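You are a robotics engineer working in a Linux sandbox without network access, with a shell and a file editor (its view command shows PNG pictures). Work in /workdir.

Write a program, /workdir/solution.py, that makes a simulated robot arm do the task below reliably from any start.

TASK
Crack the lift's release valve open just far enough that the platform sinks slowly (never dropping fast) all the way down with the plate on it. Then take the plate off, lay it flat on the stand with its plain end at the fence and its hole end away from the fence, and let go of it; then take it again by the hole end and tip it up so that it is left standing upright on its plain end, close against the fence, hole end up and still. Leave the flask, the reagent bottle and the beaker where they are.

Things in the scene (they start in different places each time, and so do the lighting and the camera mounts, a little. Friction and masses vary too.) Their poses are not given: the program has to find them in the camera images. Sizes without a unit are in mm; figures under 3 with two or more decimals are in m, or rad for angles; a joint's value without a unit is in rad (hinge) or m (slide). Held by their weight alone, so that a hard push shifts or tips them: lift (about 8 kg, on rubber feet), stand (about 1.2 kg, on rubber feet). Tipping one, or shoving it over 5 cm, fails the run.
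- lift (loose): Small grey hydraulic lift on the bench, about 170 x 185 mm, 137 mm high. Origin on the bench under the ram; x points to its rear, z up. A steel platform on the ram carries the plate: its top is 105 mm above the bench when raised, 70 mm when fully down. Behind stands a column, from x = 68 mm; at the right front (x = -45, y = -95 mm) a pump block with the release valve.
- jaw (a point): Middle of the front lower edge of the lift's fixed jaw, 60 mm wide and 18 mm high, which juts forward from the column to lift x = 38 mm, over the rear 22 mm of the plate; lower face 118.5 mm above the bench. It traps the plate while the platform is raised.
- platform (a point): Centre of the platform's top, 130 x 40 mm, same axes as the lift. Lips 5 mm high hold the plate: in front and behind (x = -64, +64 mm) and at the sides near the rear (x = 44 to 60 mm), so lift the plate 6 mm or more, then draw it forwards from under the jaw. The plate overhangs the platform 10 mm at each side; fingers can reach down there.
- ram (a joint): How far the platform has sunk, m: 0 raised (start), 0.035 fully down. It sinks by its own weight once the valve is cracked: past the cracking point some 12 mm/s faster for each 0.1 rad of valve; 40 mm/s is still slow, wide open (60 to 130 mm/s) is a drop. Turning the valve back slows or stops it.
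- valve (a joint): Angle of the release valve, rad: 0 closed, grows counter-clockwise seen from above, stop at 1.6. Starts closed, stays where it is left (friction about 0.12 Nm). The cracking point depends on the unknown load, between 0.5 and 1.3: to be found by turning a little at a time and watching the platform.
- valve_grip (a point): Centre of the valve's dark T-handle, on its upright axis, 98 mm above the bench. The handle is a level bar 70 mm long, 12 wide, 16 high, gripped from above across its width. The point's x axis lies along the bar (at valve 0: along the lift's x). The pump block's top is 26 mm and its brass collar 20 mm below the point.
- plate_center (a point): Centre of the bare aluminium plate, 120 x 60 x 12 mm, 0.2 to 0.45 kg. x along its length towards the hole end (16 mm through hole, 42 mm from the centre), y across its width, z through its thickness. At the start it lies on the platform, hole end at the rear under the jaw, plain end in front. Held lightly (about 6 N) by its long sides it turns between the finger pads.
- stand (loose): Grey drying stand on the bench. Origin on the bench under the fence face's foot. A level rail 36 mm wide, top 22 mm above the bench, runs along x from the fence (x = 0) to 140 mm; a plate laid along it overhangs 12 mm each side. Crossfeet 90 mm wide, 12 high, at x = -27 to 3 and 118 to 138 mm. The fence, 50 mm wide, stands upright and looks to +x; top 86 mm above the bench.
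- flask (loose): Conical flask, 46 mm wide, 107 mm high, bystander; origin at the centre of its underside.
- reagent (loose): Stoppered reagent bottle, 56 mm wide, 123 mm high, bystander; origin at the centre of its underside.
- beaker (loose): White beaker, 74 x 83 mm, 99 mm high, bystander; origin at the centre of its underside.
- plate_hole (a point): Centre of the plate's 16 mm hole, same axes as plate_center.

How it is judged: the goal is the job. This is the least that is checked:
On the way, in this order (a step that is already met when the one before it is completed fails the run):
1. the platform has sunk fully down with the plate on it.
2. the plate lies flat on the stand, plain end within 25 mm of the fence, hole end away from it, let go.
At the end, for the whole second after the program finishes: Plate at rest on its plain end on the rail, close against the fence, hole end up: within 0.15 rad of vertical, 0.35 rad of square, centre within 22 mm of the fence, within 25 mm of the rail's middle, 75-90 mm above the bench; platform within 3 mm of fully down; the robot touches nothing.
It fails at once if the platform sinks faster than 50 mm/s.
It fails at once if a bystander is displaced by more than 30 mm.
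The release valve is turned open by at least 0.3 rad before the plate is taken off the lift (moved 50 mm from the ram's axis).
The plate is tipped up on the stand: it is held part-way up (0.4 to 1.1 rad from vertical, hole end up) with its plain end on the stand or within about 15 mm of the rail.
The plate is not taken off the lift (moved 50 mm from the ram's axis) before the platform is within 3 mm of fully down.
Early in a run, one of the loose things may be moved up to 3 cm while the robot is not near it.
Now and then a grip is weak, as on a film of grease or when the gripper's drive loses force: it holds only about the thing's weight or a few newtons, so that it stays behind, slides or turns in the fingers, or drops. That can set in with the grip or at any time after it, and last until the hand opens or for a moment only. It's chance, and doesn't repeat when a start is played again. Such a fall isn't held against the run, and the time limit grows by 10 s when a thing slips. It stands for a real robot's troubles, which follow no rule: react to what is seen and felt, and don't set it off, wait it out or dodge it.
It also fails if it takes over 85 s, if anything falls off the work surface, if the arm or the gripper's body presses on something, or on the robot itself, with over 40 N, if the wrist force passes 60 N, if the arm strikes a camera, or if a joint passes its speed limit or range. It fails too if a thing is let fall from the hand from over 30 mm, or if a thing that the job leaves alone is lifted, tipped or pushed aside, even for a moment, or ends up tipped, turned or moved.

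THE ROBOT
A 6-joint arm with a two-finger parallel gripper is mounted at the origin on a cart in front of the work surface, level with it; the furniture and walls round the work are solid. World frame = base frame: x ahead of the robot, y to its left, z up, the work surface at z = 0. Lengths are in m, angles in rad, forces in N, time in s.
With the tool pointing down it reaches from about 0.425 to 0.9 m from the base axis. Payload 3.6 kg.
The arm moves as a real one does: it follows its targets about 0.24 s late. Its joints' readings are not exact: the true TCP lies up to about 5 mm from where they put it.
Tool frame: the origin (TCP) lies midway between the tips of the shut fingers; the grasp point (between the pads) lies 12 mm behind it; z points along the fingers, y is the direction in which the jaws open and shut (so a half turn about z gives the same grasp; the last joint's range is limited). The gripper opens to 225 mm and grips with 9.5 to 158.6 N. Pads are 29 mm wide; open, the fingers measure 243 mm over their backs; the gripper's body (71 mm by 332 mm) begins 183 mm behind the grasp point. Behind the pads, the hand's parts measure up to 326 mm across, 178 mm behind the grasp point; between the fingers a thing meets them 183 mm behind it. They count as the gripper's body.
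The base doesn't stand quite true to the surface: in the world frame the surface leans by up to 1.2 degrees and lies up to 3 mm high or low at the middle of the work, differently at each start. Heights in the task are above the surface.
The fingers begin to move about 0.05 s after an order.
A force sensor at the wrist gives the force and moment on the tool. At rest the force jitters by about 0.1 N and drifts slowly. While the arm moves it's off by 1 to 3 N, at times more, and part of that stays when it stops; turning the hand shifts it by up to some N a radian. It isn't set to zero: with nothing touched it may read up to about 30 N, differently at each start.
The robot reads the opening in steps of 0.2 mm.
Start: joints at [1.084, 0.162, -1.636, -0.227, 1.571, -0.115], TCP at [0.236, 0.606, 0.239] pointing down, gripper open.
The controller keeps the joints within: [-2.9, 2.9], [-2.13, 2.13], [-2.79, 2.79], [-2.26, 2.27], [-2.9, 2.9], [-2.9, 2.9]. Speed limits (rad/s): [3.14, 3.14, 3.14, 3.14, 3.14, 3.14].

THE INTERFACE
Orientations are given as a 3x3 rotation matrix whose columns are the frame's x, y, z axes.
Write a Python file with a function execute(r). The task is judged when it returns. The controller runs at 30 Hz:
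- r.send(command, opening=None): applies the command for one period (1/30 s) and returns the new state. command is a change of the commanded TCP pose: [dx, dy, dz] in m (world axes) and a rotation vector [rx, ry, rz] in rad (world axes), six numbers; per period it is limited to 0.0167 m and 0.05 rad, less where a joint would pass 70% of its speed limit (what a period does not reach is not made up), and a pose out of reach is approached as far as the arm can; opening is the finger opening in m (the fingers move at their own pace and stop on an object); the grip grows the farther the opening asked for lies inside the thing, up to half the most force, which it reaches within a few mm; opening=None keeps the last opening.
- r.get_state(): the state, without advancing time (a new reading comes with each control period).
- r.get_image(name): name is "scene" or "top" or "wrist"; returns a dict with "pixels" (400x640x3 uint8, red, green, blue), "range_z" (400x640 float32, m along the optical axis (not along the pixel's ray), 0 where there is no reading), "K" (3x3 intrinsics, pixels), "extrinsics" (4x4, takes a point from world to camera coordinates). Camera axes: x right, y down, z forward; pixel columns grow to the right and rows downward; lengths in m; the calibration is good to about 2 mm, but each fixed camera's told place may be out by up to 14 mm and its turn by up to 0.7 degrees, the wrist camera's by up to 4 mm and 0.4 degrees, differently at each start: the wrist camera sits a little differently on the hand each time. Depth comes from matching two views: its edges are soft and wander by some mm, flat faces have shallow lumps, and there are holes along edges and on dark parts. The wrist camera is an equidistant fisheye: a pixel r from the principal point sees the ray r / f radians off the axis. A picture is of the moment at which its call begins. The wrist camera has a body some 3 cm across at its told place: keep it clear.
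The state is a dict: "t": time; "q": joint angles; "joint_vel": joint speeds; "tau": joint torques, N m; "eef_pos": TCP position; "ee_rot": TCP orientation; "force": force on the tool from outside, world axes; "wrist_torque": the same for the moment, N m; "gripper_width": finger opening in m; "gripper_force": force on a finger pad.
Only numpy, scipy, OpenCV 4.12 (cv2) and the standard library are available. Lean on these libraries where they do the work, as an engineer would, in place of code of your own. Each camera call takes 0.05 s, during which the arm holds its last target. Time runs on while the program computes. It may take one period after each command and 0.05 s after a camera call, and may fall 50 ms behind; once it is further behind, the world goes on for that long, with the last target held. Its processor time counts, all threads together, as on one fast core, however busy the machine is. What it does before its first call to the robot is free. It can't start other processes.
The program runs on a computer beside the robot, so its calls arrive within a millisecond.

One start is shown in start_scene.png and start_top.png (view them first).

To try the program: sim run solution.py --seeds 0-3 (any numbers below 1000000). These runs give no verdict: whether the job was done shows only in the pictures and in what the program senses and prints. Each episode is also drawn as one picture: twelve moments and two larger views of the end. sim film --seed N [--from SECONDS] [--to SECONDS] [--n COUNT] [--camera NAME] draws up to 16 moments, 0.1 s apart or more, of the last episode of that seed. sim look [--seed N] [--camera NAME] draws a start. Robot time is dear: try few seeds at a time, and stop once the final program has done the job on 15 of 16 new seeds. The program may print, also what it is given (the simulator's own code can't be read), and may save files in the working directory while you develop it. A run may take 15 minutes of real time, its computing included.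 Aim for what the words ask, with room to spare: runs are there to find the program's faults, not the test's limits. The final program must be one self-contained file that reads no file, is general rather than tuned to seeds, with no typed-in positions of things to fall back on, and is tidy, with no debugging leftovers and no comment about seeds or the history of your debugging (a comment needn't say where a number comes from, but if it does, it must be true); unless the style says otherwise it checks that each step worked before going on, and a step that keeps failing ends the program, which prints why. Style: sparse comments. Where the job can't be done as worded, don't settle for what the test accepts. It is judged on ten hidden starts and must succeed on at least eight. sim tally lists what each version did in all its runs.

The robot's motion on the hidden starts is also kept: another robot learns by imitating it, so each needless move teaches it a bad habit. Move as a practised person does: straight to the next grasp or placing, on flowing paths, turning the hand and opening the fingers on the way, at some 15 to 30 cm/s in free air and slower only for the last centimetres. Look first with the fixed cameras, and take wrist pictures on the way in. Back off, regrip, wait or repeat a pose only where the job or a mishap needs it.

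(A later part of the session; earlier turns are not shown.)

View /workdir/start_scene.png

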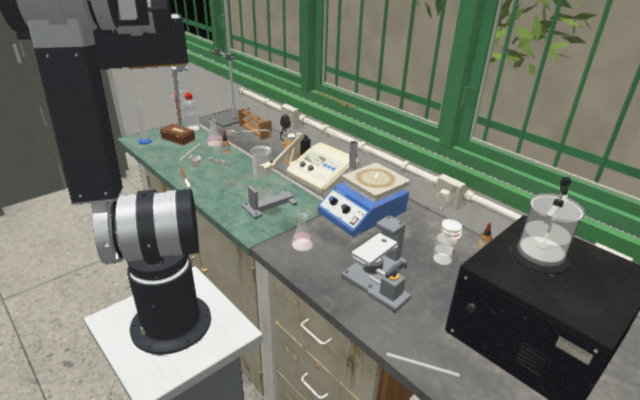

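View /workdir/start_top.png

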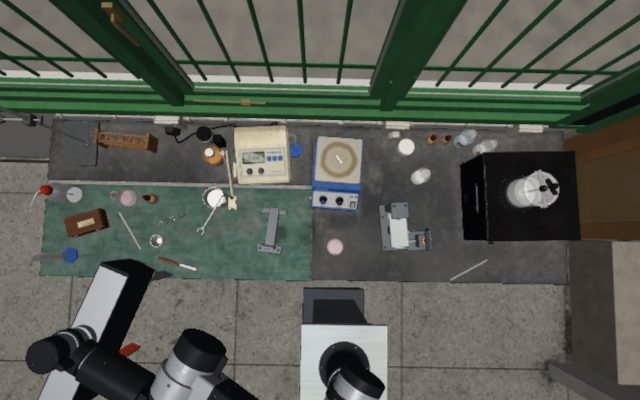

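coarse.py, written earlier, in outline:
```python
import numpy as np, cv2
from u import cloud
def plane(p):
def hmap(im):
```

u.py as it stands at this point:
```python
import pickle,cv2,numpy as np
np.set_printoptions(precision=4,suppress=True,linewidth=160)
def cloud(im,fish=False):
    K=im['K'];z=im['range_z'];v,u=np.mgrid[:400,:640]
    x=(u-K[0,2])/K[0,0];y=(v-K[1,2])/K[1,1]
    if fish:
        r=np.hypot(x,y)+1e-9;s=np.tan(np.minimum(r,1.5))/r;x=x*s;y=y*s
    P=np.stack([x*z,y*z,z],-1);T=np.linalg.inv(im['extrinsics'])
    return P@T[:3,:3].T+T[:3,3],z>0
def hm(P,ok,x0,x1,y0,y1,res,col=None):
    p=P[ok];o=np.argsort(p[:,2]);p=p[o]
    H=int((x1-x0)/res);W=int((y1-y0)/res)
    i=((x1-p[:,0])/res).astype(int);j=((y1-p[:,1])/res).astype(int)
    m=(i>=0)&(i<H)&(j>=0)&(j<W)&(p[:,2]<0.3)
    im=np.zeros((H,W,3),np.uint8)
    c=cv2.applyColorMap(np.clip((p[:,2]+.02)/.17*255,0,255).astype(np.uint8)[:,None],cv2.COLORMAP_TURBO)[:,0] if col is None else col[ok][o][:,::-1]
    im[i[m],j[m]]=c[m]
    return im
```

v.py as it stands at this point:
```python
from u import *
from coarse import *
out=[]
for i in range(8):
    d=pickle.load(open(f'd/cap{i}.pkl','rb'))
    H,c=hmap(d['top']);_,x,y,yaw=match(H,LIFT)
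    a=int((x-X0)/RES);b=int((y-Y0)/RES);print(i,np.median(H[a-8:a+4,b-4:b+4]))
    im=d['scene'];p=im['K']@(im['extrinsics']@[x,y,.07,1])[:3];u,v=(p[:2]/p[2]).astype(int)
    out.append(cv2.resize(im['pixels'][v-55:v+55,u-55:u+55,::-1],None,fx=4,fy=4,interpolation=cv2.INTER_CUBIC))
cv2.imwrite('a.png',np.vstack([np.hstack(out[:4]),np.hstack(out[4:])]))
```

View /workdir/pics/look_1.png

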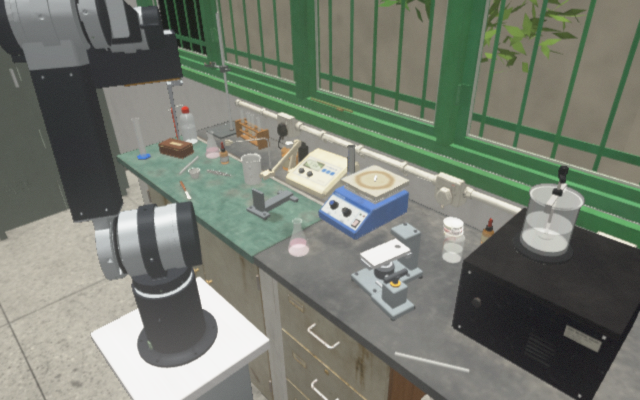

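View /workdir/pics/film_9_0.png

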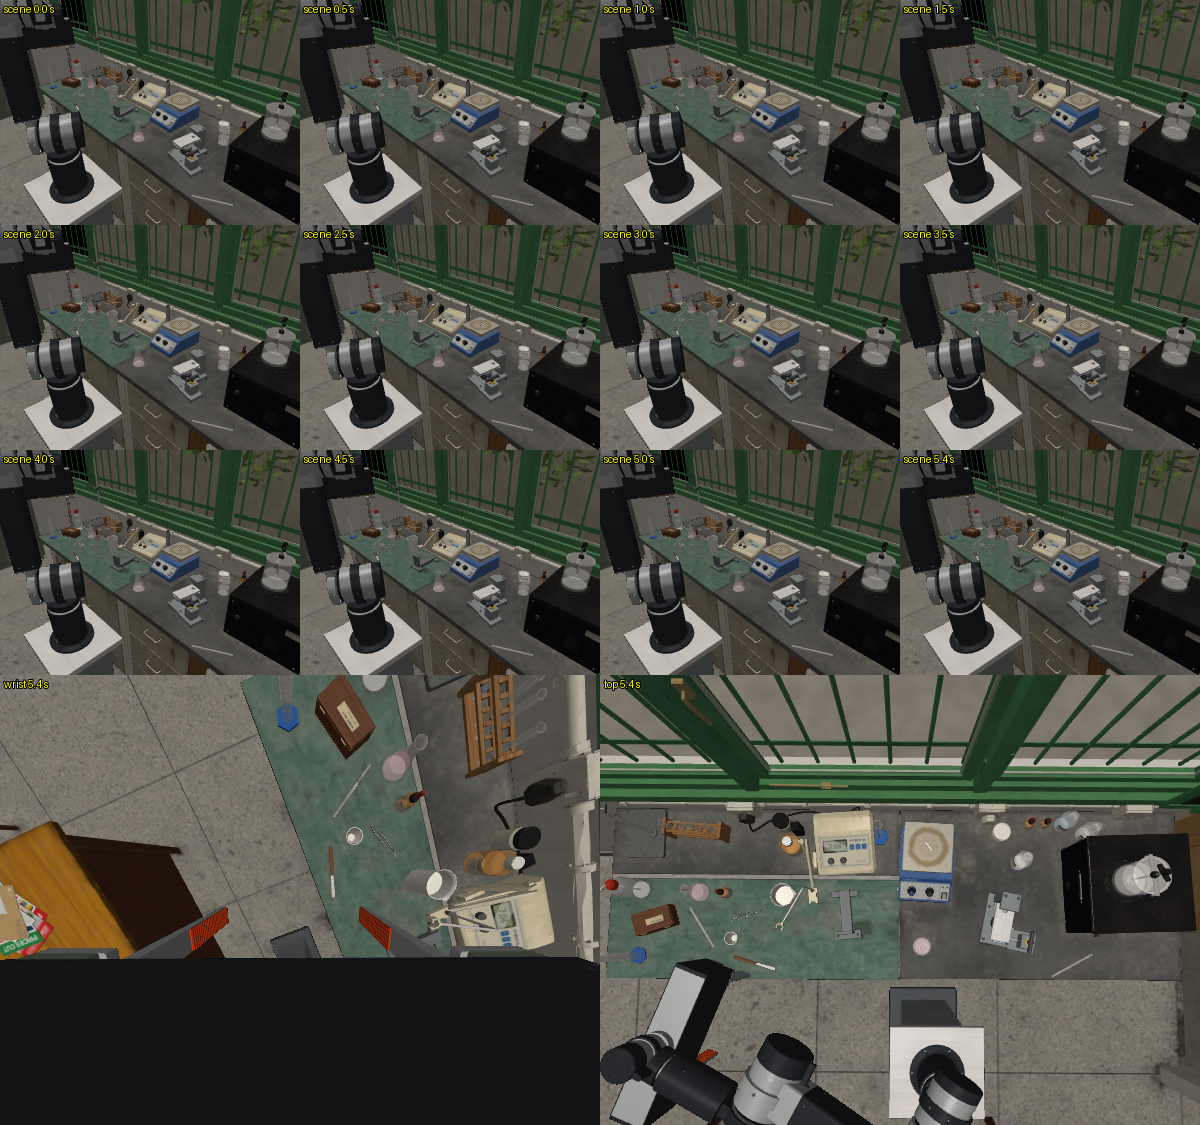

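```bash
cd /workdir; cat > fly.py <<'E'
import numpy as np, pickle, sys, os
sys.path.insert(0,'/workdir')
from coarse import *
import coarse
coarse.LIFT[0]=((.075,.125),)+coarse.LIFT[0][1:]
from scipy.spatial.transform import Rotation as Ro
def R(yaw): return Ro.from_euler('z',yaw).as_matrix()@np.diag([1.,-1,-1])
def execute(r):
    s=r.get_state();log=[];ims=[]
    top=r.get_image('top');ims.append(('w0',r.get_state(),r.get_image('wrist')))
    H,c=hmap(top);L=match(H,LIFT)[1:];S=match(H,STAND)[1:]
    print(L,S)
    cur=np.r_[s['eef_pos'],np.arctan2(s['ee_rot'][1,0],s['ee_rot'][0,0])]
    def at(F,x,y,z):
        cc,ss=np.cos(F[2]),np.sin(F[2]);p=np.array([F[0]+cc*x-ss*y,F[1]+ss*x+cc*y]);return np.r_[p,z+c[:2]@p+c[2],F[2]]
    def go(g,T,op=None,shots=(),name=''):
        nonlocal cur
        a=cur.copy();n=int(T*30)
        for k in range(1,n+16):
            u=min(k/n,1);p=a+(g-a)*u**3*(10-15*u+6*u*u);d=p-cur;cur=p
            s=r.send([*d[:3],0,0,d[3]],op);log.append((cur.copy(),s))
            if k/n in shots or any(abs(k/n-f)<.5/n for f in shots): ims.append((name+'m',s,r.get_image('wrist')))
        ims.append((name,s,r.get_image('wrist')))
    go(at(L,-.045,-.095,.19),3.,.05,(.8,),'valve_hi')
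    go(at(L,-.045,-.095,.135),.8,.05,(),'valve_lo')
    go(at(L,-.005,0,.16),1.,.09,(),'plate')
    go(at(S,.065,0,.17),2.5,.09,(.8,),'stand_hi')
    go(at(S,.065,0,.08),1,.09,(),'stand_lo')
    i=0
    while os.path.exists(f'/workdir/d/fly{i}.pkl'): i+=1
    pickle.dump(dict(log=log,ims=ims,top=top,L=L,S=S,c=c),open(f'/workdir/d/fly{i}.pkl','wb'))
E
sim run fly.py --seeds 0; sim run fly.py --seeds 1; cat > v.py <<'E'
from u import *
for i in range(2):
    d=pickle.load(open(f'd/fly{i}.pkl','rb'));o=[]
    for n,s,im in d['ims']:
        if n in('valve_hi','plate','stand_hi'):
            P,ok=cloud(im,True);h=P[...,2]-P[...,:2]@d['c'][:2]-d['c'][2]
            c=cv2.applyColorMap(np.clip((h+.02)/.17*255,0,255).astype(np.uint8),cv2.COLORMAP_TURBO);c[~ok]=0
            o.append(cv2.resize(np.hstack([im['pixels'][:310,:,::-1],c[:310]]),None,fx=1.5,fy=1.5))
    cv2.imwrite('ab'[i]+'.png',np.vstack(o))
    for c,s in d['log'][::8]: print(round(s['t'],2),c,s['eef_pos']-c[:3],s['force'],s['gripper_width'],s['q'][[1,2,3,4]])
E
python3 v.py | head -45
```

View /workdir/a.png

View /workdir/b.png

```text
seed 0: ran (13.0 s, 0.45 s of it while the program computed)
  peaks (forces smoothed over 0.04 s; joint_speed as a share of its limit): {'wrist_N': 3.2, 'joint_speed': 0.42}
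  printed:
    [ 0.51  -0.202 -0.2  ] [0.482 0.31  0.04 ]
seed 0 drawn, picture: /workdir/pics/film_10_0.png
1 run
seed 1: ran (12.76 s, 0.21 s of it while the program computed)
  peaks (forces smoothed over 0.04 s; joint_speed as a share of its limit): {'wrist_N': 3.0, 'joint_speed': 0.22}
  printed:
    [0.442 0.302 0.12 ] [ 0.49  -0.154 -0.04 ]
seed 1 drawn, picture: /workdir/pics/film_11_1.png
1 run
0.58 [0.236  0.6053 0.238  1.199 ] [-0.  0.  0.] [  5.4385  10.6136 -17.6481] 0.224905 [ 0.1618 -1.6363 -0.2264  1.5708]
0.85 [0.2378 0.5977 0.2377 1.187 ] [-0.0018  0.0076  0.0004] [  5.2937  10.5687 -17.4594] 0.197005 [ 0.1618 -1.6363 -0.2264  1.5708]
1.12 [0.2465 0.561  0.2359 1.1294] [-0.0081  0.0314  0.0011] [  4.2592  12.8296 -17.6254] 0.161045 [ 0.1383 -1.6662 -0.2309  1.5708]
1.38 [0.2645 0.485  0.2322 1.0102] [-0.0149  0.0647  0.0039] [  5.6334  14.4411 -17.2688] 0.12493 [ 0.0572 -1.7613 -0.2468  1.5708]
1.65 [0.2912 0.3721 0.2268 0.833 ] [-0.0207  0.0972  0.0067] [  5.1919  13.4193 -16.2951] 0.08897 [-0.0889 -1.9132 -0.254   1.5708]
1.92 [0.324  0.2335 0.2201 0.6155] [-0.0221  0.1227  0.0106] [  7.441   11.1205 -16.6895] 0.053785 [-0.2817 -2.0746 -0.2308  1.5708]
2.18 [0.359  0.0857 0.213  0.3835] [-0.0253  0.1421  0.011 ] [  4.2522  10.8685 -18.51  ] 0.050065 [-0.4509 -2.1872 -0.1744  1.5708]
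2.45 [ 0.3918 -0.0529  0.2063  0.166 ] [-0.0276  0.1516  0.0102] [  6.4539  11.767  -17.3206] 0.050065 [-0.5244 -2.2385 -0.1509  1.5708]
2.72 [ 0.4185 -0.1659  0.2009 -0.0112] [-0.0305  0.1392  0.0058] [  6.7096  11.8191 -21.5743] 0.050065 [-0.4766 -2.2426 -0.1946  1.5708]
3.03 [ 0.4365 -0.2418  0.1972 -0.1304] [-0.0225  0.0933  0.0033] [  7.7985   5.7571 -15.2993] 0.050065 [-0.3241 -2.1833 -0.2858  1.5708]
3.3 [ 0.4452 -0.2785  0.1955 -0.188 ] [-0.0192  0.072   0.0022] [  6.1431   8.5025 -18.4256] 0.050065 [-0.2309 -2.1321 -0.3276  1.5708]
3.57 [ 0.447  -0.2862  0.1951 -0.2   ] [-0.0115  0.0464  0.0024] [  6.619    7.5605 -17.7435] 0.050065 [-0.171  -2.0902 -0.348   1.5708]
3.83 [ 0.447  -0.2862  0.1951 -0.2   ] [-0.0089  0.0378  0.0022] [  6.5792   9.2403 -17.498 ] 0.050065 [-0.1545 -2.0782 -0.3527  1.5708]
4.1 [ 0.447  -0.2862  0.1951 -0.2   ] [-0.0085  0.0367  0.0022] [  6.198    9.7356 -17.5901] 0.050065 [-0.1525 -2.0766 -0.3533  1.5708]
4.42 [ 0.447  -0.2862  0.1835 -0.2   ] [-0.0075  0.0358  0.0141] [  5.3116  10.3806 -17.9919] 0.050065 [-0.1513 -2.0764 -0.3567  1.5708]
4.68 [ 0.447  -0.2862  0.1516 -0.2   ] [-0.0063  0.0349  0.0306] [  5.7217   8.2139 -17.01  ] 0.050065 [-0.1339 -2.1123 -0.4125  1.5708]
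4.95 [ 0.447  -0.2862  0.1401 -0.2   ] [-0.0068  0.0352  0.0146] [  6.8011   9.6139 -18.4042] 0.050065 [-0.1007 -2.1721 -0.5038  1.5708]
5.22 [ 0.447  -0.2862  0.1401 -0.2   ] [-0.0079  0.0361  0.004 ] [  6.4181   9.1531 -17.4602] 0.050065 [-0.0881 -2.1951 -0.5373  1.5708]
5.53 [ 0.447  -0.2861  0.1401 -0.2   ] [-0.0083  0.0364  0.0025] [  6.4013   9.466  -17.5487] 0.050065 [-0.0867 -2.1984 -0.5414  1.5708]
5.8 [ 0.4565 -0.2723  0.1443 -0.2   ] [-0.0177  0.0228 -0.0018] [  5.5209   7.9604 -17.4899] 0.077965 [-0.0866 -2.1986 -0.5415  1.5708]
6.07 [ 0.4832 -0.2331  0.1562 -0.2   ] [-0.0325  0.0043 -0.0107] [  5.5995   9.491  -17.7083] 0.0899 [-0.0866 -2.1849 -0.5235  1.5708]
6.33 [ 0.503 -0.204  0.165 -0.2  ] [-0.0258  0.0112 -0.006 ] [  5.7055   9.4016 -16.2268] 0.090055 [-0.0851 -2.1423 -0.487   1.5708]
6.6 [ 0.5051 -0.201   0.1659 -0.2   ] [-0.0118  0.0316  0.0007] [  6.6021  10.0579 -17.4311] 0.090055 [-0.0776 -2.1109 -0.463   1.5708]
6.87 [ 0.5051 -0.201   0.1659 -0.2   ] [-0.0088  0.036   0.002 ] [  6.1723   9.8589 -17.5917] 0.090055 [-0.0755 -2.1042 -0.458   1.5708]
7.18 [ 0.5052 -0.2003  0.166  -0.1997] [-0.0085  0.0357  0.0022] [  5.8864   9.8033 -17.6059] 0.090055 [-0.0752 -2.1034 -0.4574  1.5708]
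7.45 [ 0.5064 -0.1847  0.1665 -0.1924] [-0.0091  0.0229  0.0016] [  6.0172   9.119  -17.7649] 0.090055 [-0.0752 -2.1034 -0.4569  1.5708]
7.72 [ 0.5102 -0.1384  0.1679 -0.1708] [-0.0087 -0.0036  0.0023] [  6.3886   8.548  -17.3958] 0.090055 [-0.0838 -2.1061 -0.4538  1.5708]
7.98 [ 0.5165 -0.0611  0.1703 -0.1346] [-0.0115 -0.0297  0.0011] [  4.5387   7.7398 -17.5529] 0.090055 [-0.1048 -2.1199 -0.4458  1.5708]
8.25 [ 0.5245  0.0366  0.1734 -0.089 ] [-0.0148 -0.0474 -0.0015] [  7.4634   7.6959 -17.7192] 0.090055 [-0.1114 -2.1214 -0.4373  1.5708]
8.52 [ 0.5327  0.1376  0.1765 -0.0418] [-0.0164 -0.052  -0.0007] [  5.16   10.906 -17.419] 0.090055 [-0.0834 -2.086  -0.4317  1.5708]
8.78 [ 0.5397  0.2243  0.1792 -0.0013] [-0.0156 -0.0413  0.    ] [  9.097   10.5045 -17.6716] 0.090055 [-0.0107 -2.007  -0.4253  1.5708]
9.05 [0.5445 0.2829 0.181  0.0261] [-0.0144 -0.0178  0.001 ] [  5.1132   9.7831 -16.9108] 0.090055 [ 0.0735 -1.9102 -0.4127  1.5708]
9.37 [0.5467 0.309  0.1819 0.0383] [-0.0113  0.0137  0.002 ] [  6.3725  10.7468 -17.5423] 0.090055 [ 0.1445 -1.8233 -0.3973  1.5708]
9.63 [0.5469 0.3126 0.182  0.04  ] [-0.009   0.0315  0.0021] [  7.0839  10.2035 -17.3826] 0.090055 [ 0.1745 -1.786  -0.3896  1.5708]
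9.9 [0.5469 0.3126 0.182  0.04  ] [-0.0085  0.0359  0.0023] [  6.1261   9.8824 -17.4918] 0.090055 [ 0.1807 -1.778  -0.3879  1.5708]
10.22 [0.5469 0.3126 0.1817 0.04  ] [-0.0084  0.0365  0.0025] [  6.2038   9.5952 -17.3641] 0.090055 [ 0.1814 -1.777  -0.3878  1.5708]
10.48 [0.5469 0.3126 0.1631 0.04  ] [-0.0083  0.0366  0.0198] [  6.4109   9.9139 -17.6001] 0.090055 [ 0.184  -1.7771 -0.3891  1.5708]
10.75 [0.5469 0.3126 0.1205 0.04  ] [-0.0071  0.0372  0.0389] [  6.025    8.5587 -15.9105] 0.090055 [ 0.2083 -1.823  -0.4621  1.5708]
11.02 [0.5469 0.3126 0.0937 0.04  ] [-0.0073  0.0371  0.0266] [  6.7679   9.3138 -17.9009] 0.090055 [ 0.2556 -1.89   -0.575   1.5708]
11.28 [0.5469 0.3126 0.092  0.04  ] [-0.0079  0.0368  0.0066] [  5.7216   9.7693 -18.3463] 0.090055 [ 0.2849 -1.9257 -0.6398  1.5708]
11.55 [0.5469 0.3126 0.092  0.04  ] [-0.0082  0.0367  0.003 ] [  6.381   10.085  -17.6351] 0.090055 [ 0.2894 -1.9326 -0.6517  1.5708]
0.34 [0.236  0.6054 0.238  1.199 ] [0. 0. 0.] [  1.6071 -10.1339  -4.2502] 0.224905 [ 0.1618 -1.6363 -0.2264  1.5708]
0.61 [0.2375 0.6019 0.2376 1.1898] [-0.0015  0.0035  0.0005] [ 1.3301 -9.9733 -4.4844] 0.197005 [ 0.1618 -1.6363 -0.2264  1.5708]
0.88 [0.2446 0.5853 0.2354 1.1453] [-0.0066  0.0152  0.0022] [ 0.7835 -9.1198 -4.4488] 0.161045 [ 0.1539 -1.6466 -0.2281  1.5708]
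1.14 [0.2593 0.551  0.2309 1.0534] [-0.0123  0.0296  0.0044] [-0.0659 -8.8602 -5.1406] 0.12493 [ 0.1196 -1.6946 -0.2432  1.5708]
Exception ignored on flushing sys.stdout:
BrokenPipeError: [Errno 32] Broken pipe
```

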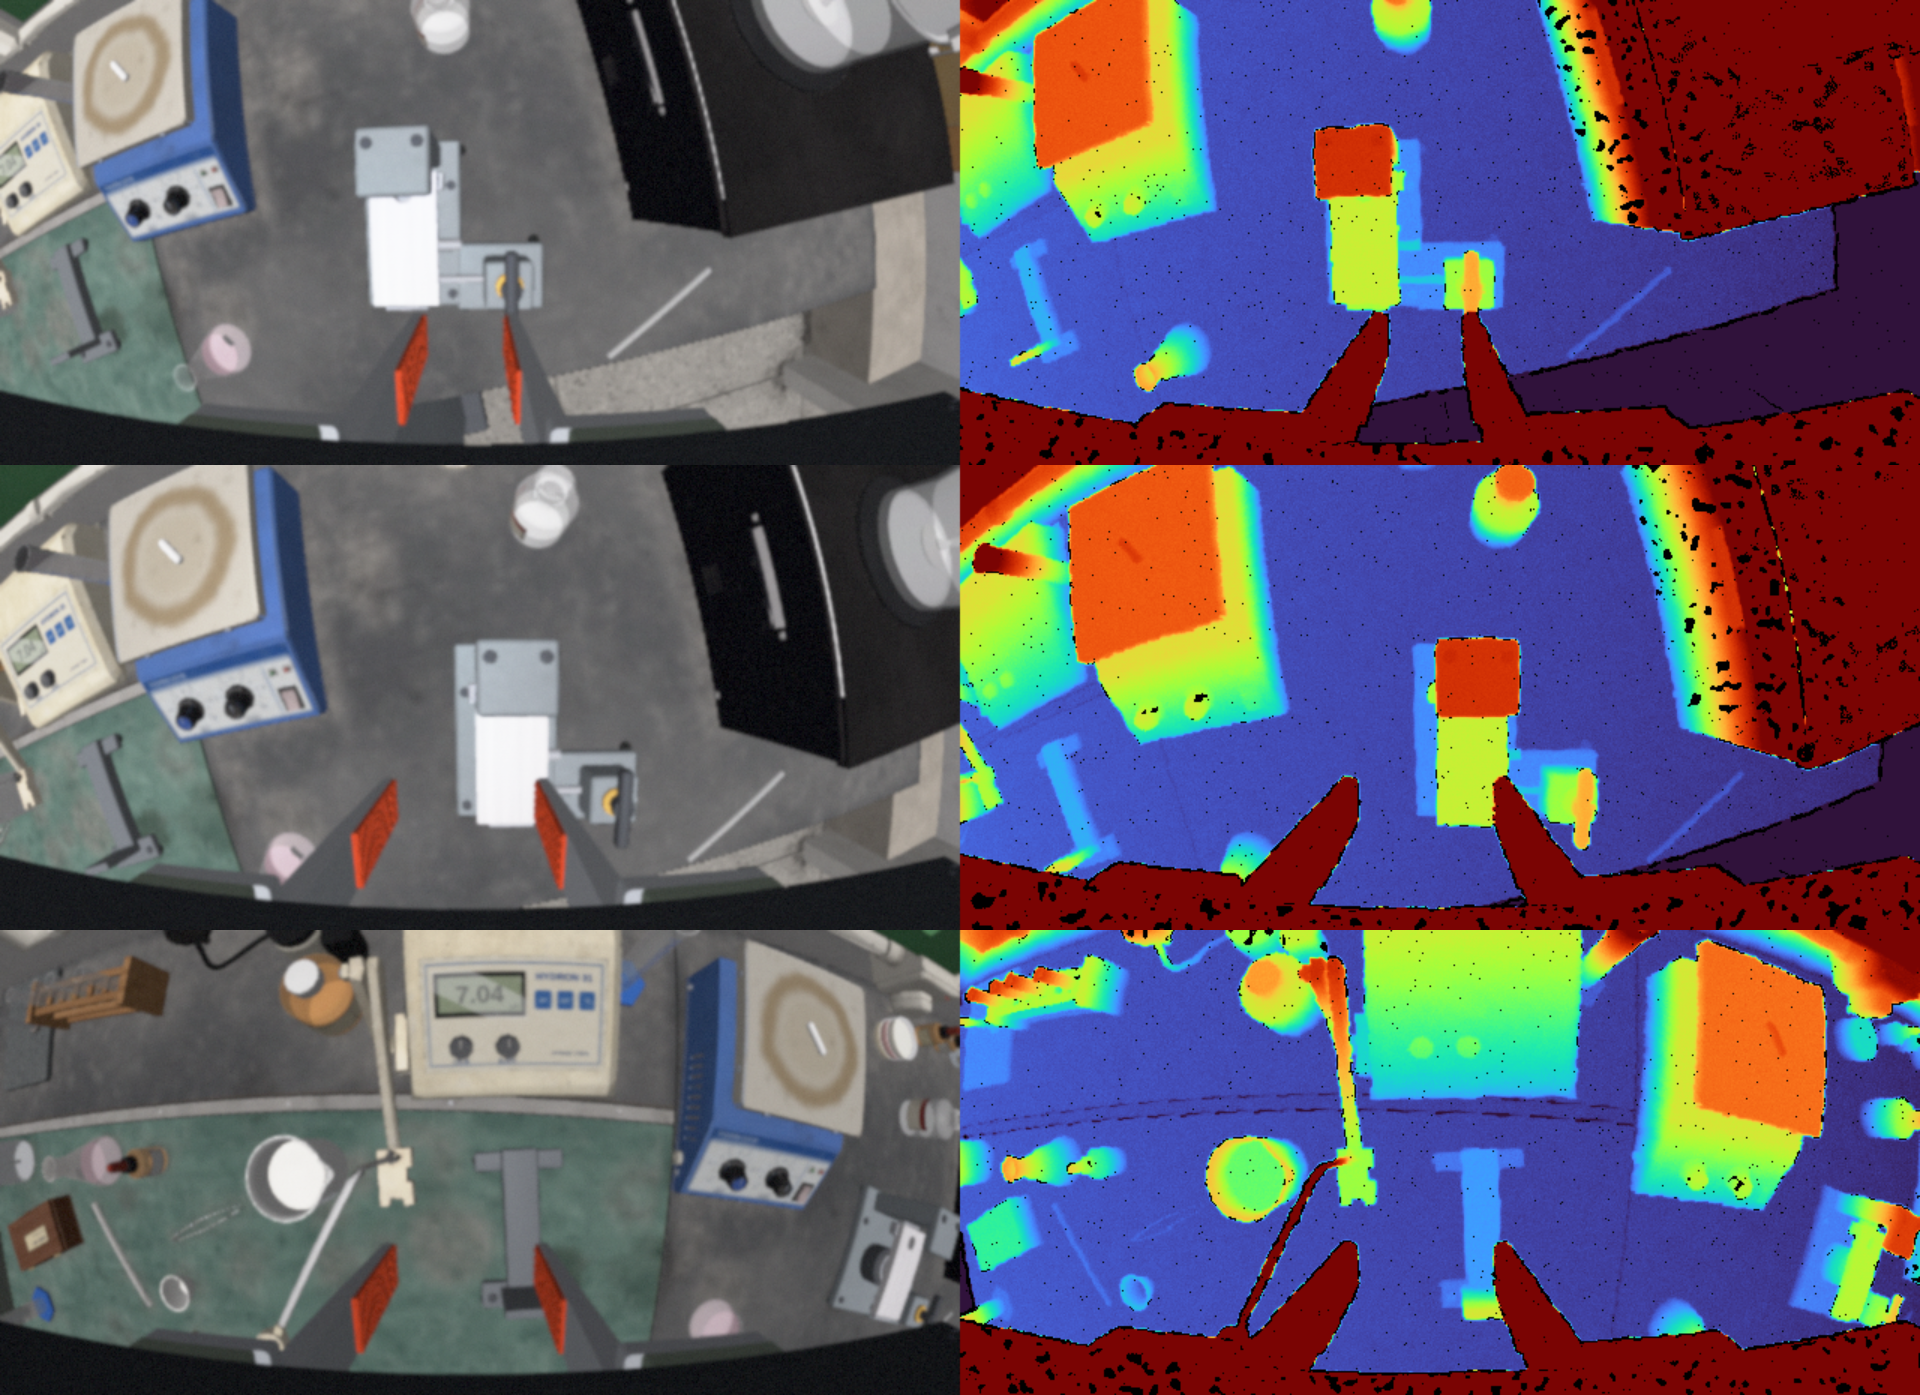

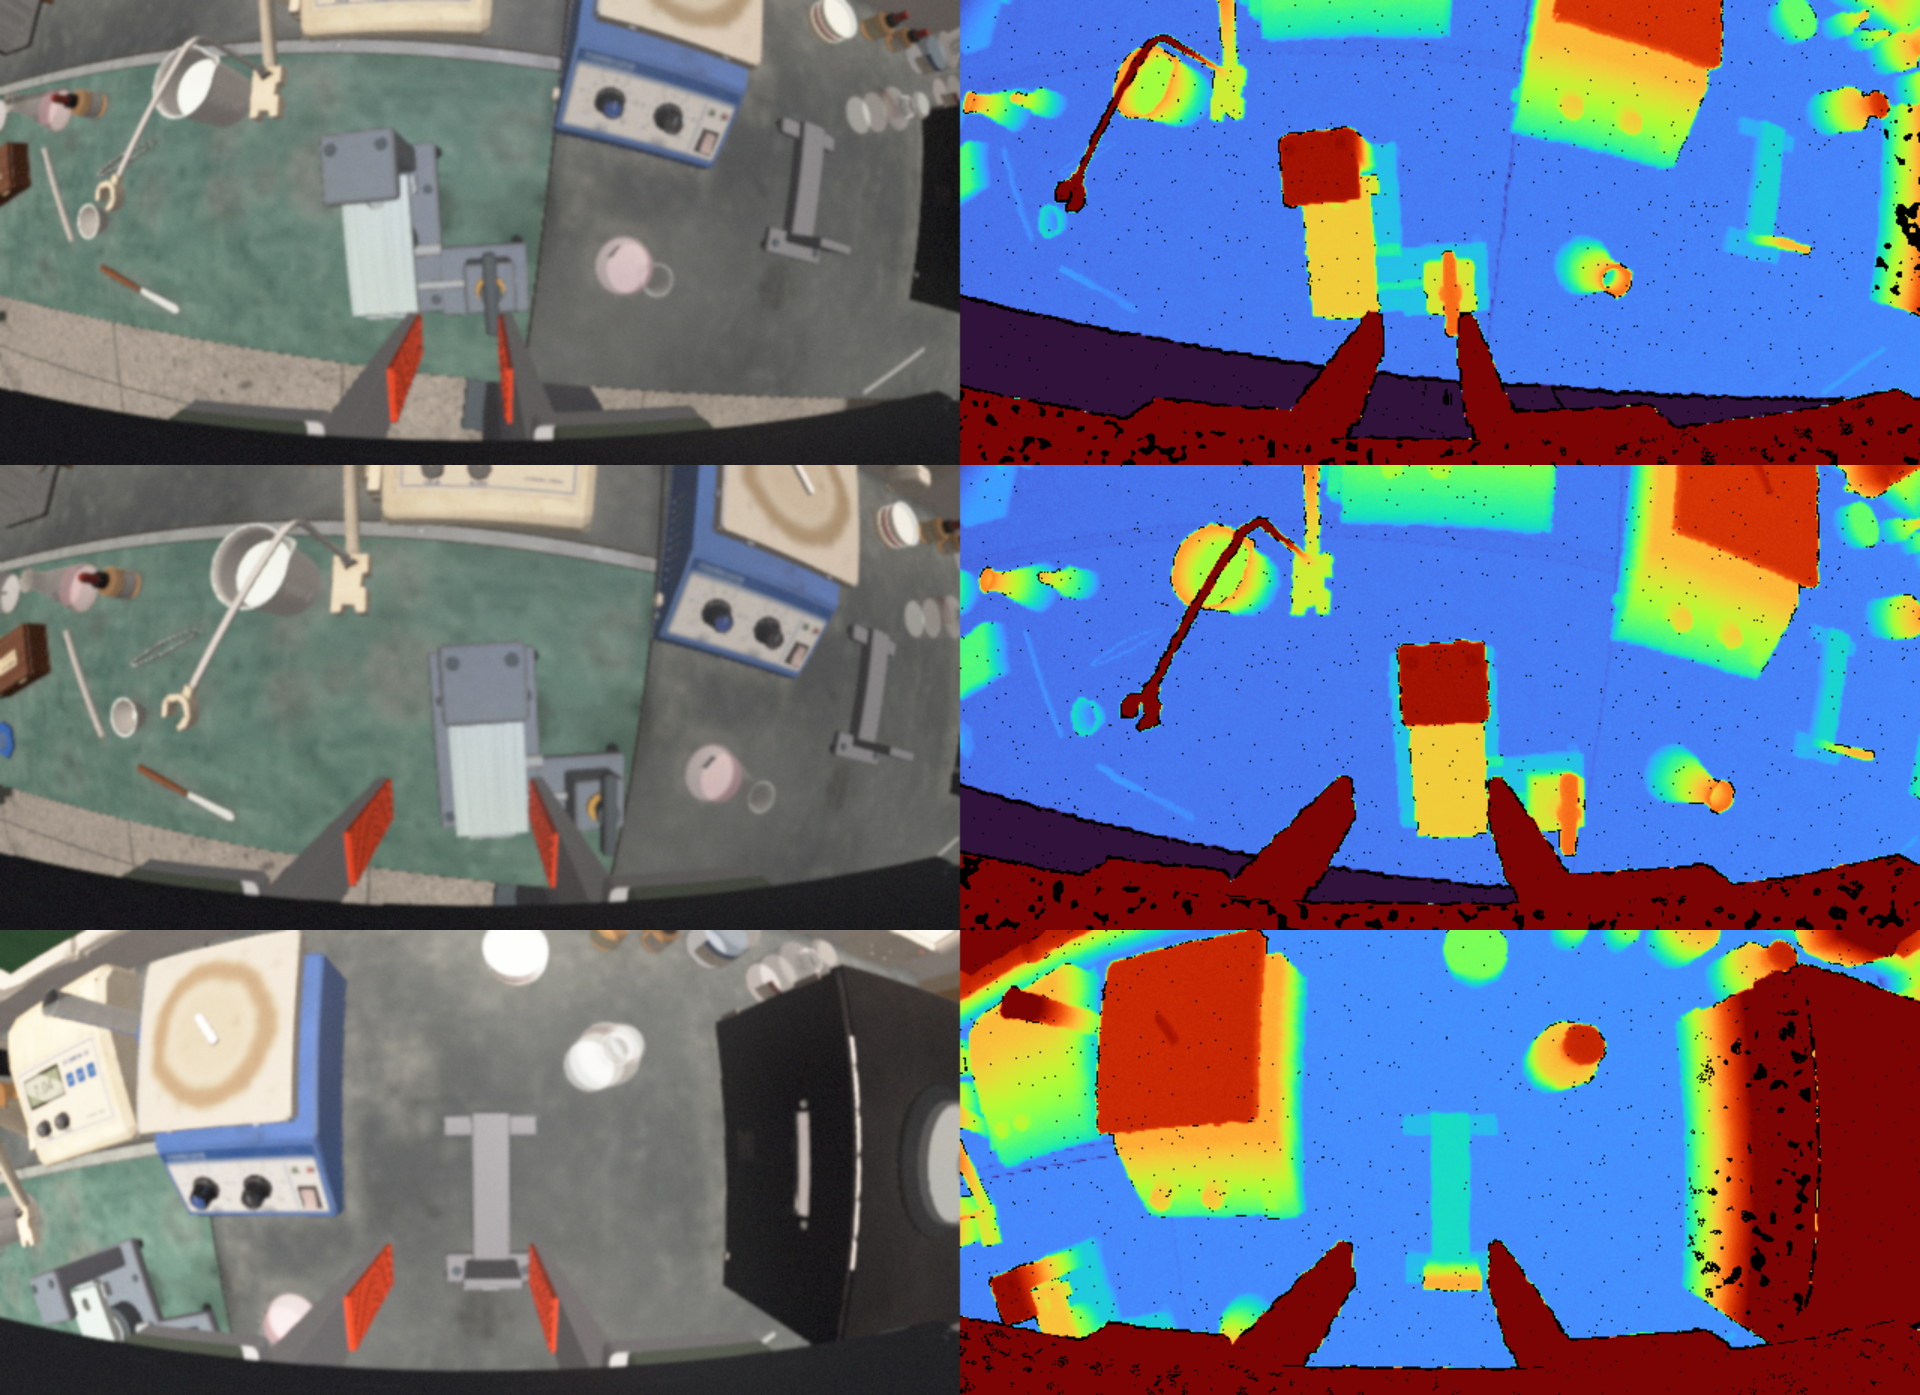

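```bash
cd /workdir; cat > v.py <<'E'
from u import *
import sys
np.set_printoptions(threshold=sys.maxsize,linewidth=220)
G=np.zeros((30,66))
for i in range(2):
    d=pickle.load(open(f'd/fly{i}.pkl','rb'));o=[]
    for n,s,im in d['ims']:
        P,ok=cloud(im,True);T=(P-s['eef_pos'])@s['ee_rot']
        ok&=~((np.abs(T[...,0])<.06)&(np.abs(T[...,1])<.2)&(T[...,2]<.03))
        ok=cv2.erode(ok.astype(np.uint8),np.ones((3,3)))>0
        p=P[ok];a=((p[:,0]-.26)/.02).astype(int);b=((p[:,1]+.66)/.02).astype(int);m=(a>=0)&(a<30)&(b>=0)&(b<66)
        if n[-1]!='m':np.maximum.at(G,(a[m],b[m]),p[m,2])
        Tc=np.linalg.inv(im['extrinsics']);print(n,(Tc[:3,3]-s['eef_pos'])@s['ee_rot'],s['ee_rot'].T@Tc[:3,2],s['eef_pos'])
print('    ',' '.join('%3d'%(-66+2*b) for b in range(65,-1,-1) if abs(b-33)>5 or b%2))
for a in range(29,-1,-1): print('%.2f'%(.26+.02*a),' '.join('%3d'%(G[a,b]*100) if G[a,b]>.05 else '  .' for b in range(65,-1,-1) if abs(b-33)>5 or b%2))
o=[]
for i in (0,1,4):
    im=pickle.load(open(f'd/cap{i}.pkl','rb'))['wrist'];a=im['pixels'][:,:,::-1]
    o.append(cv2.resize(np.hstack([a[195:285,130:220],a[195:285,400:490]]),None,fx=5,fy=5,interpolation=0))
im=d['ims'][-1][2];a=im['pixels'][:,:,::-1];o.append(cv2.resize(a[195:285,220:400],None,fx=5,fy=5,interpolation=0))
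cv2.imwrite('a.png',np.vstack([np.hstack(o[:2]),np.hstack(o[2:])]))
E
python3 v.py
```

View /workdir/a.png

```text
w0 [ 0.0846  0.0139 -0.2936] [-0.2043 -0.0006  0.9789] [0.236  0.6054 0.238 ]
valve_him [ 0.0846  0.0139 -0.2937] [-0.2042 -0.0005  0.9789] [ 0.4081 -0.1208  0.2017]
valve_hi [ 0.0846  0.0139 -0.2937] [-0.2042 -0.0005  0.9789] [ 0.4385 -0.2494  0.1973]
valve_lo [ 0.0846  0.0139 -0.2937] [-0.2042 -0.0005  0.9789] [ 0.4388 -0.2498  0.1428]
plate [ 0.0846  0.0139 -0.2937] [-0.2042 -0.0006  0.9789] [ 0.4965 -0.1647  0.1681]
stand_him [ 0.0846  0.0139 -0.2937] [-0.2042 -0.0005  0.9789] [0.5301 0.2651 0.182 ]
stand_hi [ 0.0846  0.0139 -0.2937] [-0.2042 -0.0005  0.9789] [0.5385 0.349  0.1842]
stand_lo [ 0.0846  0.0139 -0.2937] [-0.2042 -0.0006  0.9789] [0.5387 0.3492 0.0946]
w0 [ 0.0846  0.0139 -0.2936] [-0.2042 -0.0005  0.9789] [0.236  0.6054 0.238 ]
valve_him [ 0.0846  0.0139 -0.2936] [-0.2042 -0.0005  0.9789] [0.3853 0.2589 0.1936]
valve_hi [ 0.0846  0.0139 -0.2936] [-0.2043 -0.0005  0.9789] [0.4088 0.2026 0.1861]
valve_lo [ 0.0846  0.0139 -0.2936] [-0.2042 -0.0005  0.9789] [0.409  0.2026 0.1314]
plate [ 0.0846  0.0139 -0.2936] [-0.2042 -0.0005  0.9789] [0.4372 0.3015 0.1562]
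stand_him [ 0.0846  0.0139 -0.2936] [-0.2043 -0.0005  0.9789] [ 0.5324 -0.0806  0.1585]
stand_hi [ 0.0846  0.0139 -0.2937] [-0.2042 -0.0005  0.9789] [ 0.5552 -0.1562  0.1605]
stand_lo [ 0.0846  0.0139 -0.2936] [-0.2042 -0.0005  0.9789] [ 0.5553 -0.1564  0.0708]
      64  62  60  58  56  54  52  50  48  46  44  42  40  38  36  34  32  30  28  26  24  22  20  18  16  14  12   8   4   0  -4  -8 -12 -14 -16 -18 -20 -22 -24 -26 -28 -30 -32 -34 -36 -38 -40 -42 -44 -46 -48 -50 -52 -54 -56 -58 -60 -62 -64 -66
0.84  16  16  16  16   .   7   7   7   5   6   6   7   7   9   9   9   9  11  12  10  11   9   6   6   7  10   9   9   7   8   7   .  15  15  15  15  15  15  12   .   .   5   7   7   5   6   6   8   8   6   5   .   8   8   7  15  15  15  15  15
0.82  16  16  16  15   6   7   7   7   7   8   6   7   8   8   9   9  10  11  12  12  14  16   9   6   8  10  11  11  11  11   9   9   .  12  14  14  14   8   .   .   .   7   7   .   5   6   6   8   8   7   7  11  11   .   8   9   .   .   .   .
0.80  11  13  12   .   .   7   8   7   8   8   7   7   8   9   9   9   9  10  12  13  15  17  17  17  11  10  12  12  12  12  12  10   6   9  12  11   .   .   .   .   .   .   .   .   .   .   .   6   6   .   7  11  14  10   .   .   .   .  13   .
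0.78   .   .   .   .   .   .   6   8   9   9  10  10  10   9   9   9   9   9   9   9  14  16  17  17   8  10  12  12  12  12  12   9   .   5   .   .   .   .   .   .   .   .   .   .   .   .   .   .   .   .  15  19  11   .   .   .  17  17   .   .
0.76   .   .   .   .   .   5   9  11  11  10  12  12  11   9   8   8   8   8   8  19   8   8   7  12   8  10  12  12  12  12  12   9   6   .   .   .   .   .   .   .   .   .   .   .   .   .   .   .  20  20  20  20  20  20  20  20  20   .   .   .
0.74   .   .   .   .   .   5   9  11  11  11  14  14  13   9   8   8   8   8   7   7   7   7   6   8   8  10  12  12  13  12  12  10   .   .   .   .   .   .   .   .   .   .   .   7   .   .   .  20  21  21  21  21  21  21  21  21  20   9   .   .
0.72   .   .   .   .   .   .   8  10  11   9  14  14  13   8   7   7   7  22  15   7   7   7   7   7   9  10  12  12  13  12  12  10   .   .   .   .   .   .   .   7  11  11  10   9   8   5   5  20  21  21  21  21  21  21  21  21  20   .   .   .
0.70   .   .   .   .   .   .   .   .   8   5   9  13  13   7   7   7   7   7   6   6   6   6   7   7   9  11  12  12  12  12  12  10   7   5   .   .   .   .   .   7  12  12  10   5   6   5   .  20  21  21  21  21  21  21  21  21  20  20  22  21
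0.68   .   .   .   .   .   .   .   .   5   .   5  12  12   6   7   7   7   7   5   5   5   5   5   7   8  11  12  12  12  12  12   9   .   5   .   .   .   .   .   7  12  12  10   9   .   .   .  20  21  21  21  21  22  22  21  26  24  21  21   7
0.66   .   .   .   .   .   .   .   .   .   6   7  11  11   6   9   7   5   5   5   .   .   .   .   7   8  10  12  12  12  12  12   8   .   .   .   .   .   .   .   .   7   7   .   .   .   .   .  19  21  21  21  25  27  28  27  26   .   .   8   .
0.64   .   .   .   .   .   6   5   7   7   6   7  10  10   8   8   6   .   .   .   .   .   .   .   .   6   8   9  12  12  12  12   8   .   .   .   .   .   .   .   .   .   .   .   .   .   .   .  11  21  21  22  29  29  28   7   6   .   .   .   .
0.62   .   .   .   .   5   6   9   9   9  10   8   8  10  14   .   .   .   .   .   .   .   .   .   .   .   7   8   8   9   9   9   5   .   .   .   .   .   .   .   .   .   .   .   .   .   .   .   5  21  21  26  29  29  10   .   .   .   .   .   .
0.60   .   .   .   .   6   8  10  10  13  13  12  16  19  17   .   .   .   .   .   .   .   .   .   .   .   6   7   8   7   7   7   .   .   .   .   .   .   6   .   .   .   .   .   .   .   .   .   .  21  21  22  30  13   .  33  33  33   .   .  22
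0.58   .   .   .   .   7  10  11  13  13  16  18  20  20  10   .   .   .   .   .   .   .   .   .   .   .   .   6   8   8   7   6   .   .   .   .   9  13  14  13  13  11   8   8   .   .   .   .   .  21  21  22  34  34  34  34  33  27  26  25  27
0.56   .   .   .   .   5  10  10  12  15  17  19  20  11   8   .   .   .   .   .   .   .   .   .   .   .   .   .   .   5   6   5   .   .   .   .   7  13  13  13  13   .   .   .   .   .   .   .   .  21  21  21  22  34  34  34  32  31  20  20  20
0.54   .   .   .   .   .   8  12  10  10  18  20  20  13   8   .   .   .  11  13  13   .   .   .   .   .   .   .   .   .   .   .   .   .   .   .  11  13  13  13  13  11   .   .   .   .   .   .   .  21  21  21  21  21  21  21  21  21  20  20  20
0.52   .   .   .   .  10  10   7   8  15  20  20  11   .   .   9  11  14  14  14  14  13   .   .   .   .   .   .   .   .   .   .   .   .   .   .   7  13  13  13  13  10   9   .   .   .   5   .   .  21  21  21  21  21  21  21  21  21  20  20  20
0.50   .   5   .   8  10   5  14  16  18  20  20   5   .   9  11  12  13  14  14  14   7  10  10   .   .   .   .   .   .   .   .   .   .   .   8   8   8   8   8   .   5   .   .   .   .   .   .   .  21  21  21  21  21  21  21  21  21  21  20  20
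0.48   5   6   7   9  11  14  16  17  20  20  16   7   .   .  10   .  13  14  14  14   8   .   .   .   .   .   .   .   .   .   .   .   .   .   5   8   8   8   8   7   .   .   .   .   .   .   .   .  21  21  21  21  21  21  21  22  21  21  20  20
0.46   .   .   .   5   9  14  14  16  20  20   .   7   .   .   5   .   8  13   9   9   8   .   .   .   .   .   .   .  10   .   .   .   .   .   .   8   8   8   8   7   6  10  10   7   .   .   .   .  20  20  20  20  20  20  20  20  20  20  20  20
0.44   .   7   .   .   .   .   .   .   .   .   .   .   .   .   .  15   8   9   8   8   8   .   .  10  10   .   .   .  10   9   .   .   .   .   5   8   8   8   8   6   7  10   9   6   7   .   .   .   .   6  11  18  15  16  10   .   .   .   .  13
0.42   .   .   .   .   .   .   .   .   .   .   .   .   .   .   .   .   5   8   8   8   8   .   7  10  10   5   .   7  11   8   .   .   .   .   .   7   7   8   8   6   9  10   9   .   6   .   .   .   .   .   .   .   .   8   .   5  10   .   .  12
0.40   .   .   .   .   .   .   .   5   .   .   .   .   .   .   .   .   .   8   8   8   8   .   7  10  10   7   .   9  10   .   .   .   .   .   .   .   .   .   .   .  10  10   7   .   .   .   .   .   .   .   .   .   .   .   .   .   9   8   6   5
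0.38   .   .   .   .   .   .   .   .   .   .   .   .   .   .   .   .   .   8   8   8   8   .   7  10  10   6   .   9   5   .   .   .   .   .   .   .   .   .   .   .   .   8   .   .   .   .   .   .   .   .   .   .   .   .   .   .   .   .   .   .
0.36   .   .   .   .   .   .   .   .   .   .   .   .   .   .   .   .   .   7   7   7   6   .   .   5   6   .   .   .   .   .   .   .   .   .   .   .   .   .   .   .   .   .   .   .   .   .   .   .   .   .   .   .   .   .   .   .   .   .   .   .
0.34   .   .   .   .   .   .   .   .   .   .   .   .   .   .   .   .   .   .   .   .   .   .   .   .   .   .   .   .   .   .   .   .   .   .   .   .   .   .   .   .   .   .   .   .   .   .   .   .   .   .   .   .   .   .   .   .   .   .   .   .
0.32   .   .   .   .   .   .   .   .   .   .   .   .   .   .   .   .   .   .   .   .   .   .   .   .   .   .   .   .   .   .   .   .   .   .   .   .   .   .   .   .   .   .   .   .   .   .   .   .   .   .   .   .   .   .   .   .   .   .   .   .
0.30   .   .   .   .   .   .   .   .   .   .   .   .   .   .   .   .   .   .   .   .   .   .   .   .   .   .   .   .   .   .   .   .   .   .   .   .   .   .   .   .   .   .   .   .   .   .   .   .   .   .   .   .   .   .   .   .   .   .   .   .
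0.28   .   .   .   .   .   .   .   .   .   .   .   .   .   .   .   .   .   .   .   .   .   .   .   .   .   .   .   .   .   .   .   .   .   .   .   .   .   .   .   .   .   .   .   .   .   .   .   .   .   .   .   .   .   .   .   .   .   .   .   .
0.26   .   .   .   .   .   .   .   .   .   .   .   .   .   .   .   .   .   .   .   .   .   .   .   .   .   .   .   .   .   .   .   .   .   .   .   .   .   .   .   .   .   .   .   .   .   .   .   .   .   .   .   .   .   .   .   .   .   .   .   .
```

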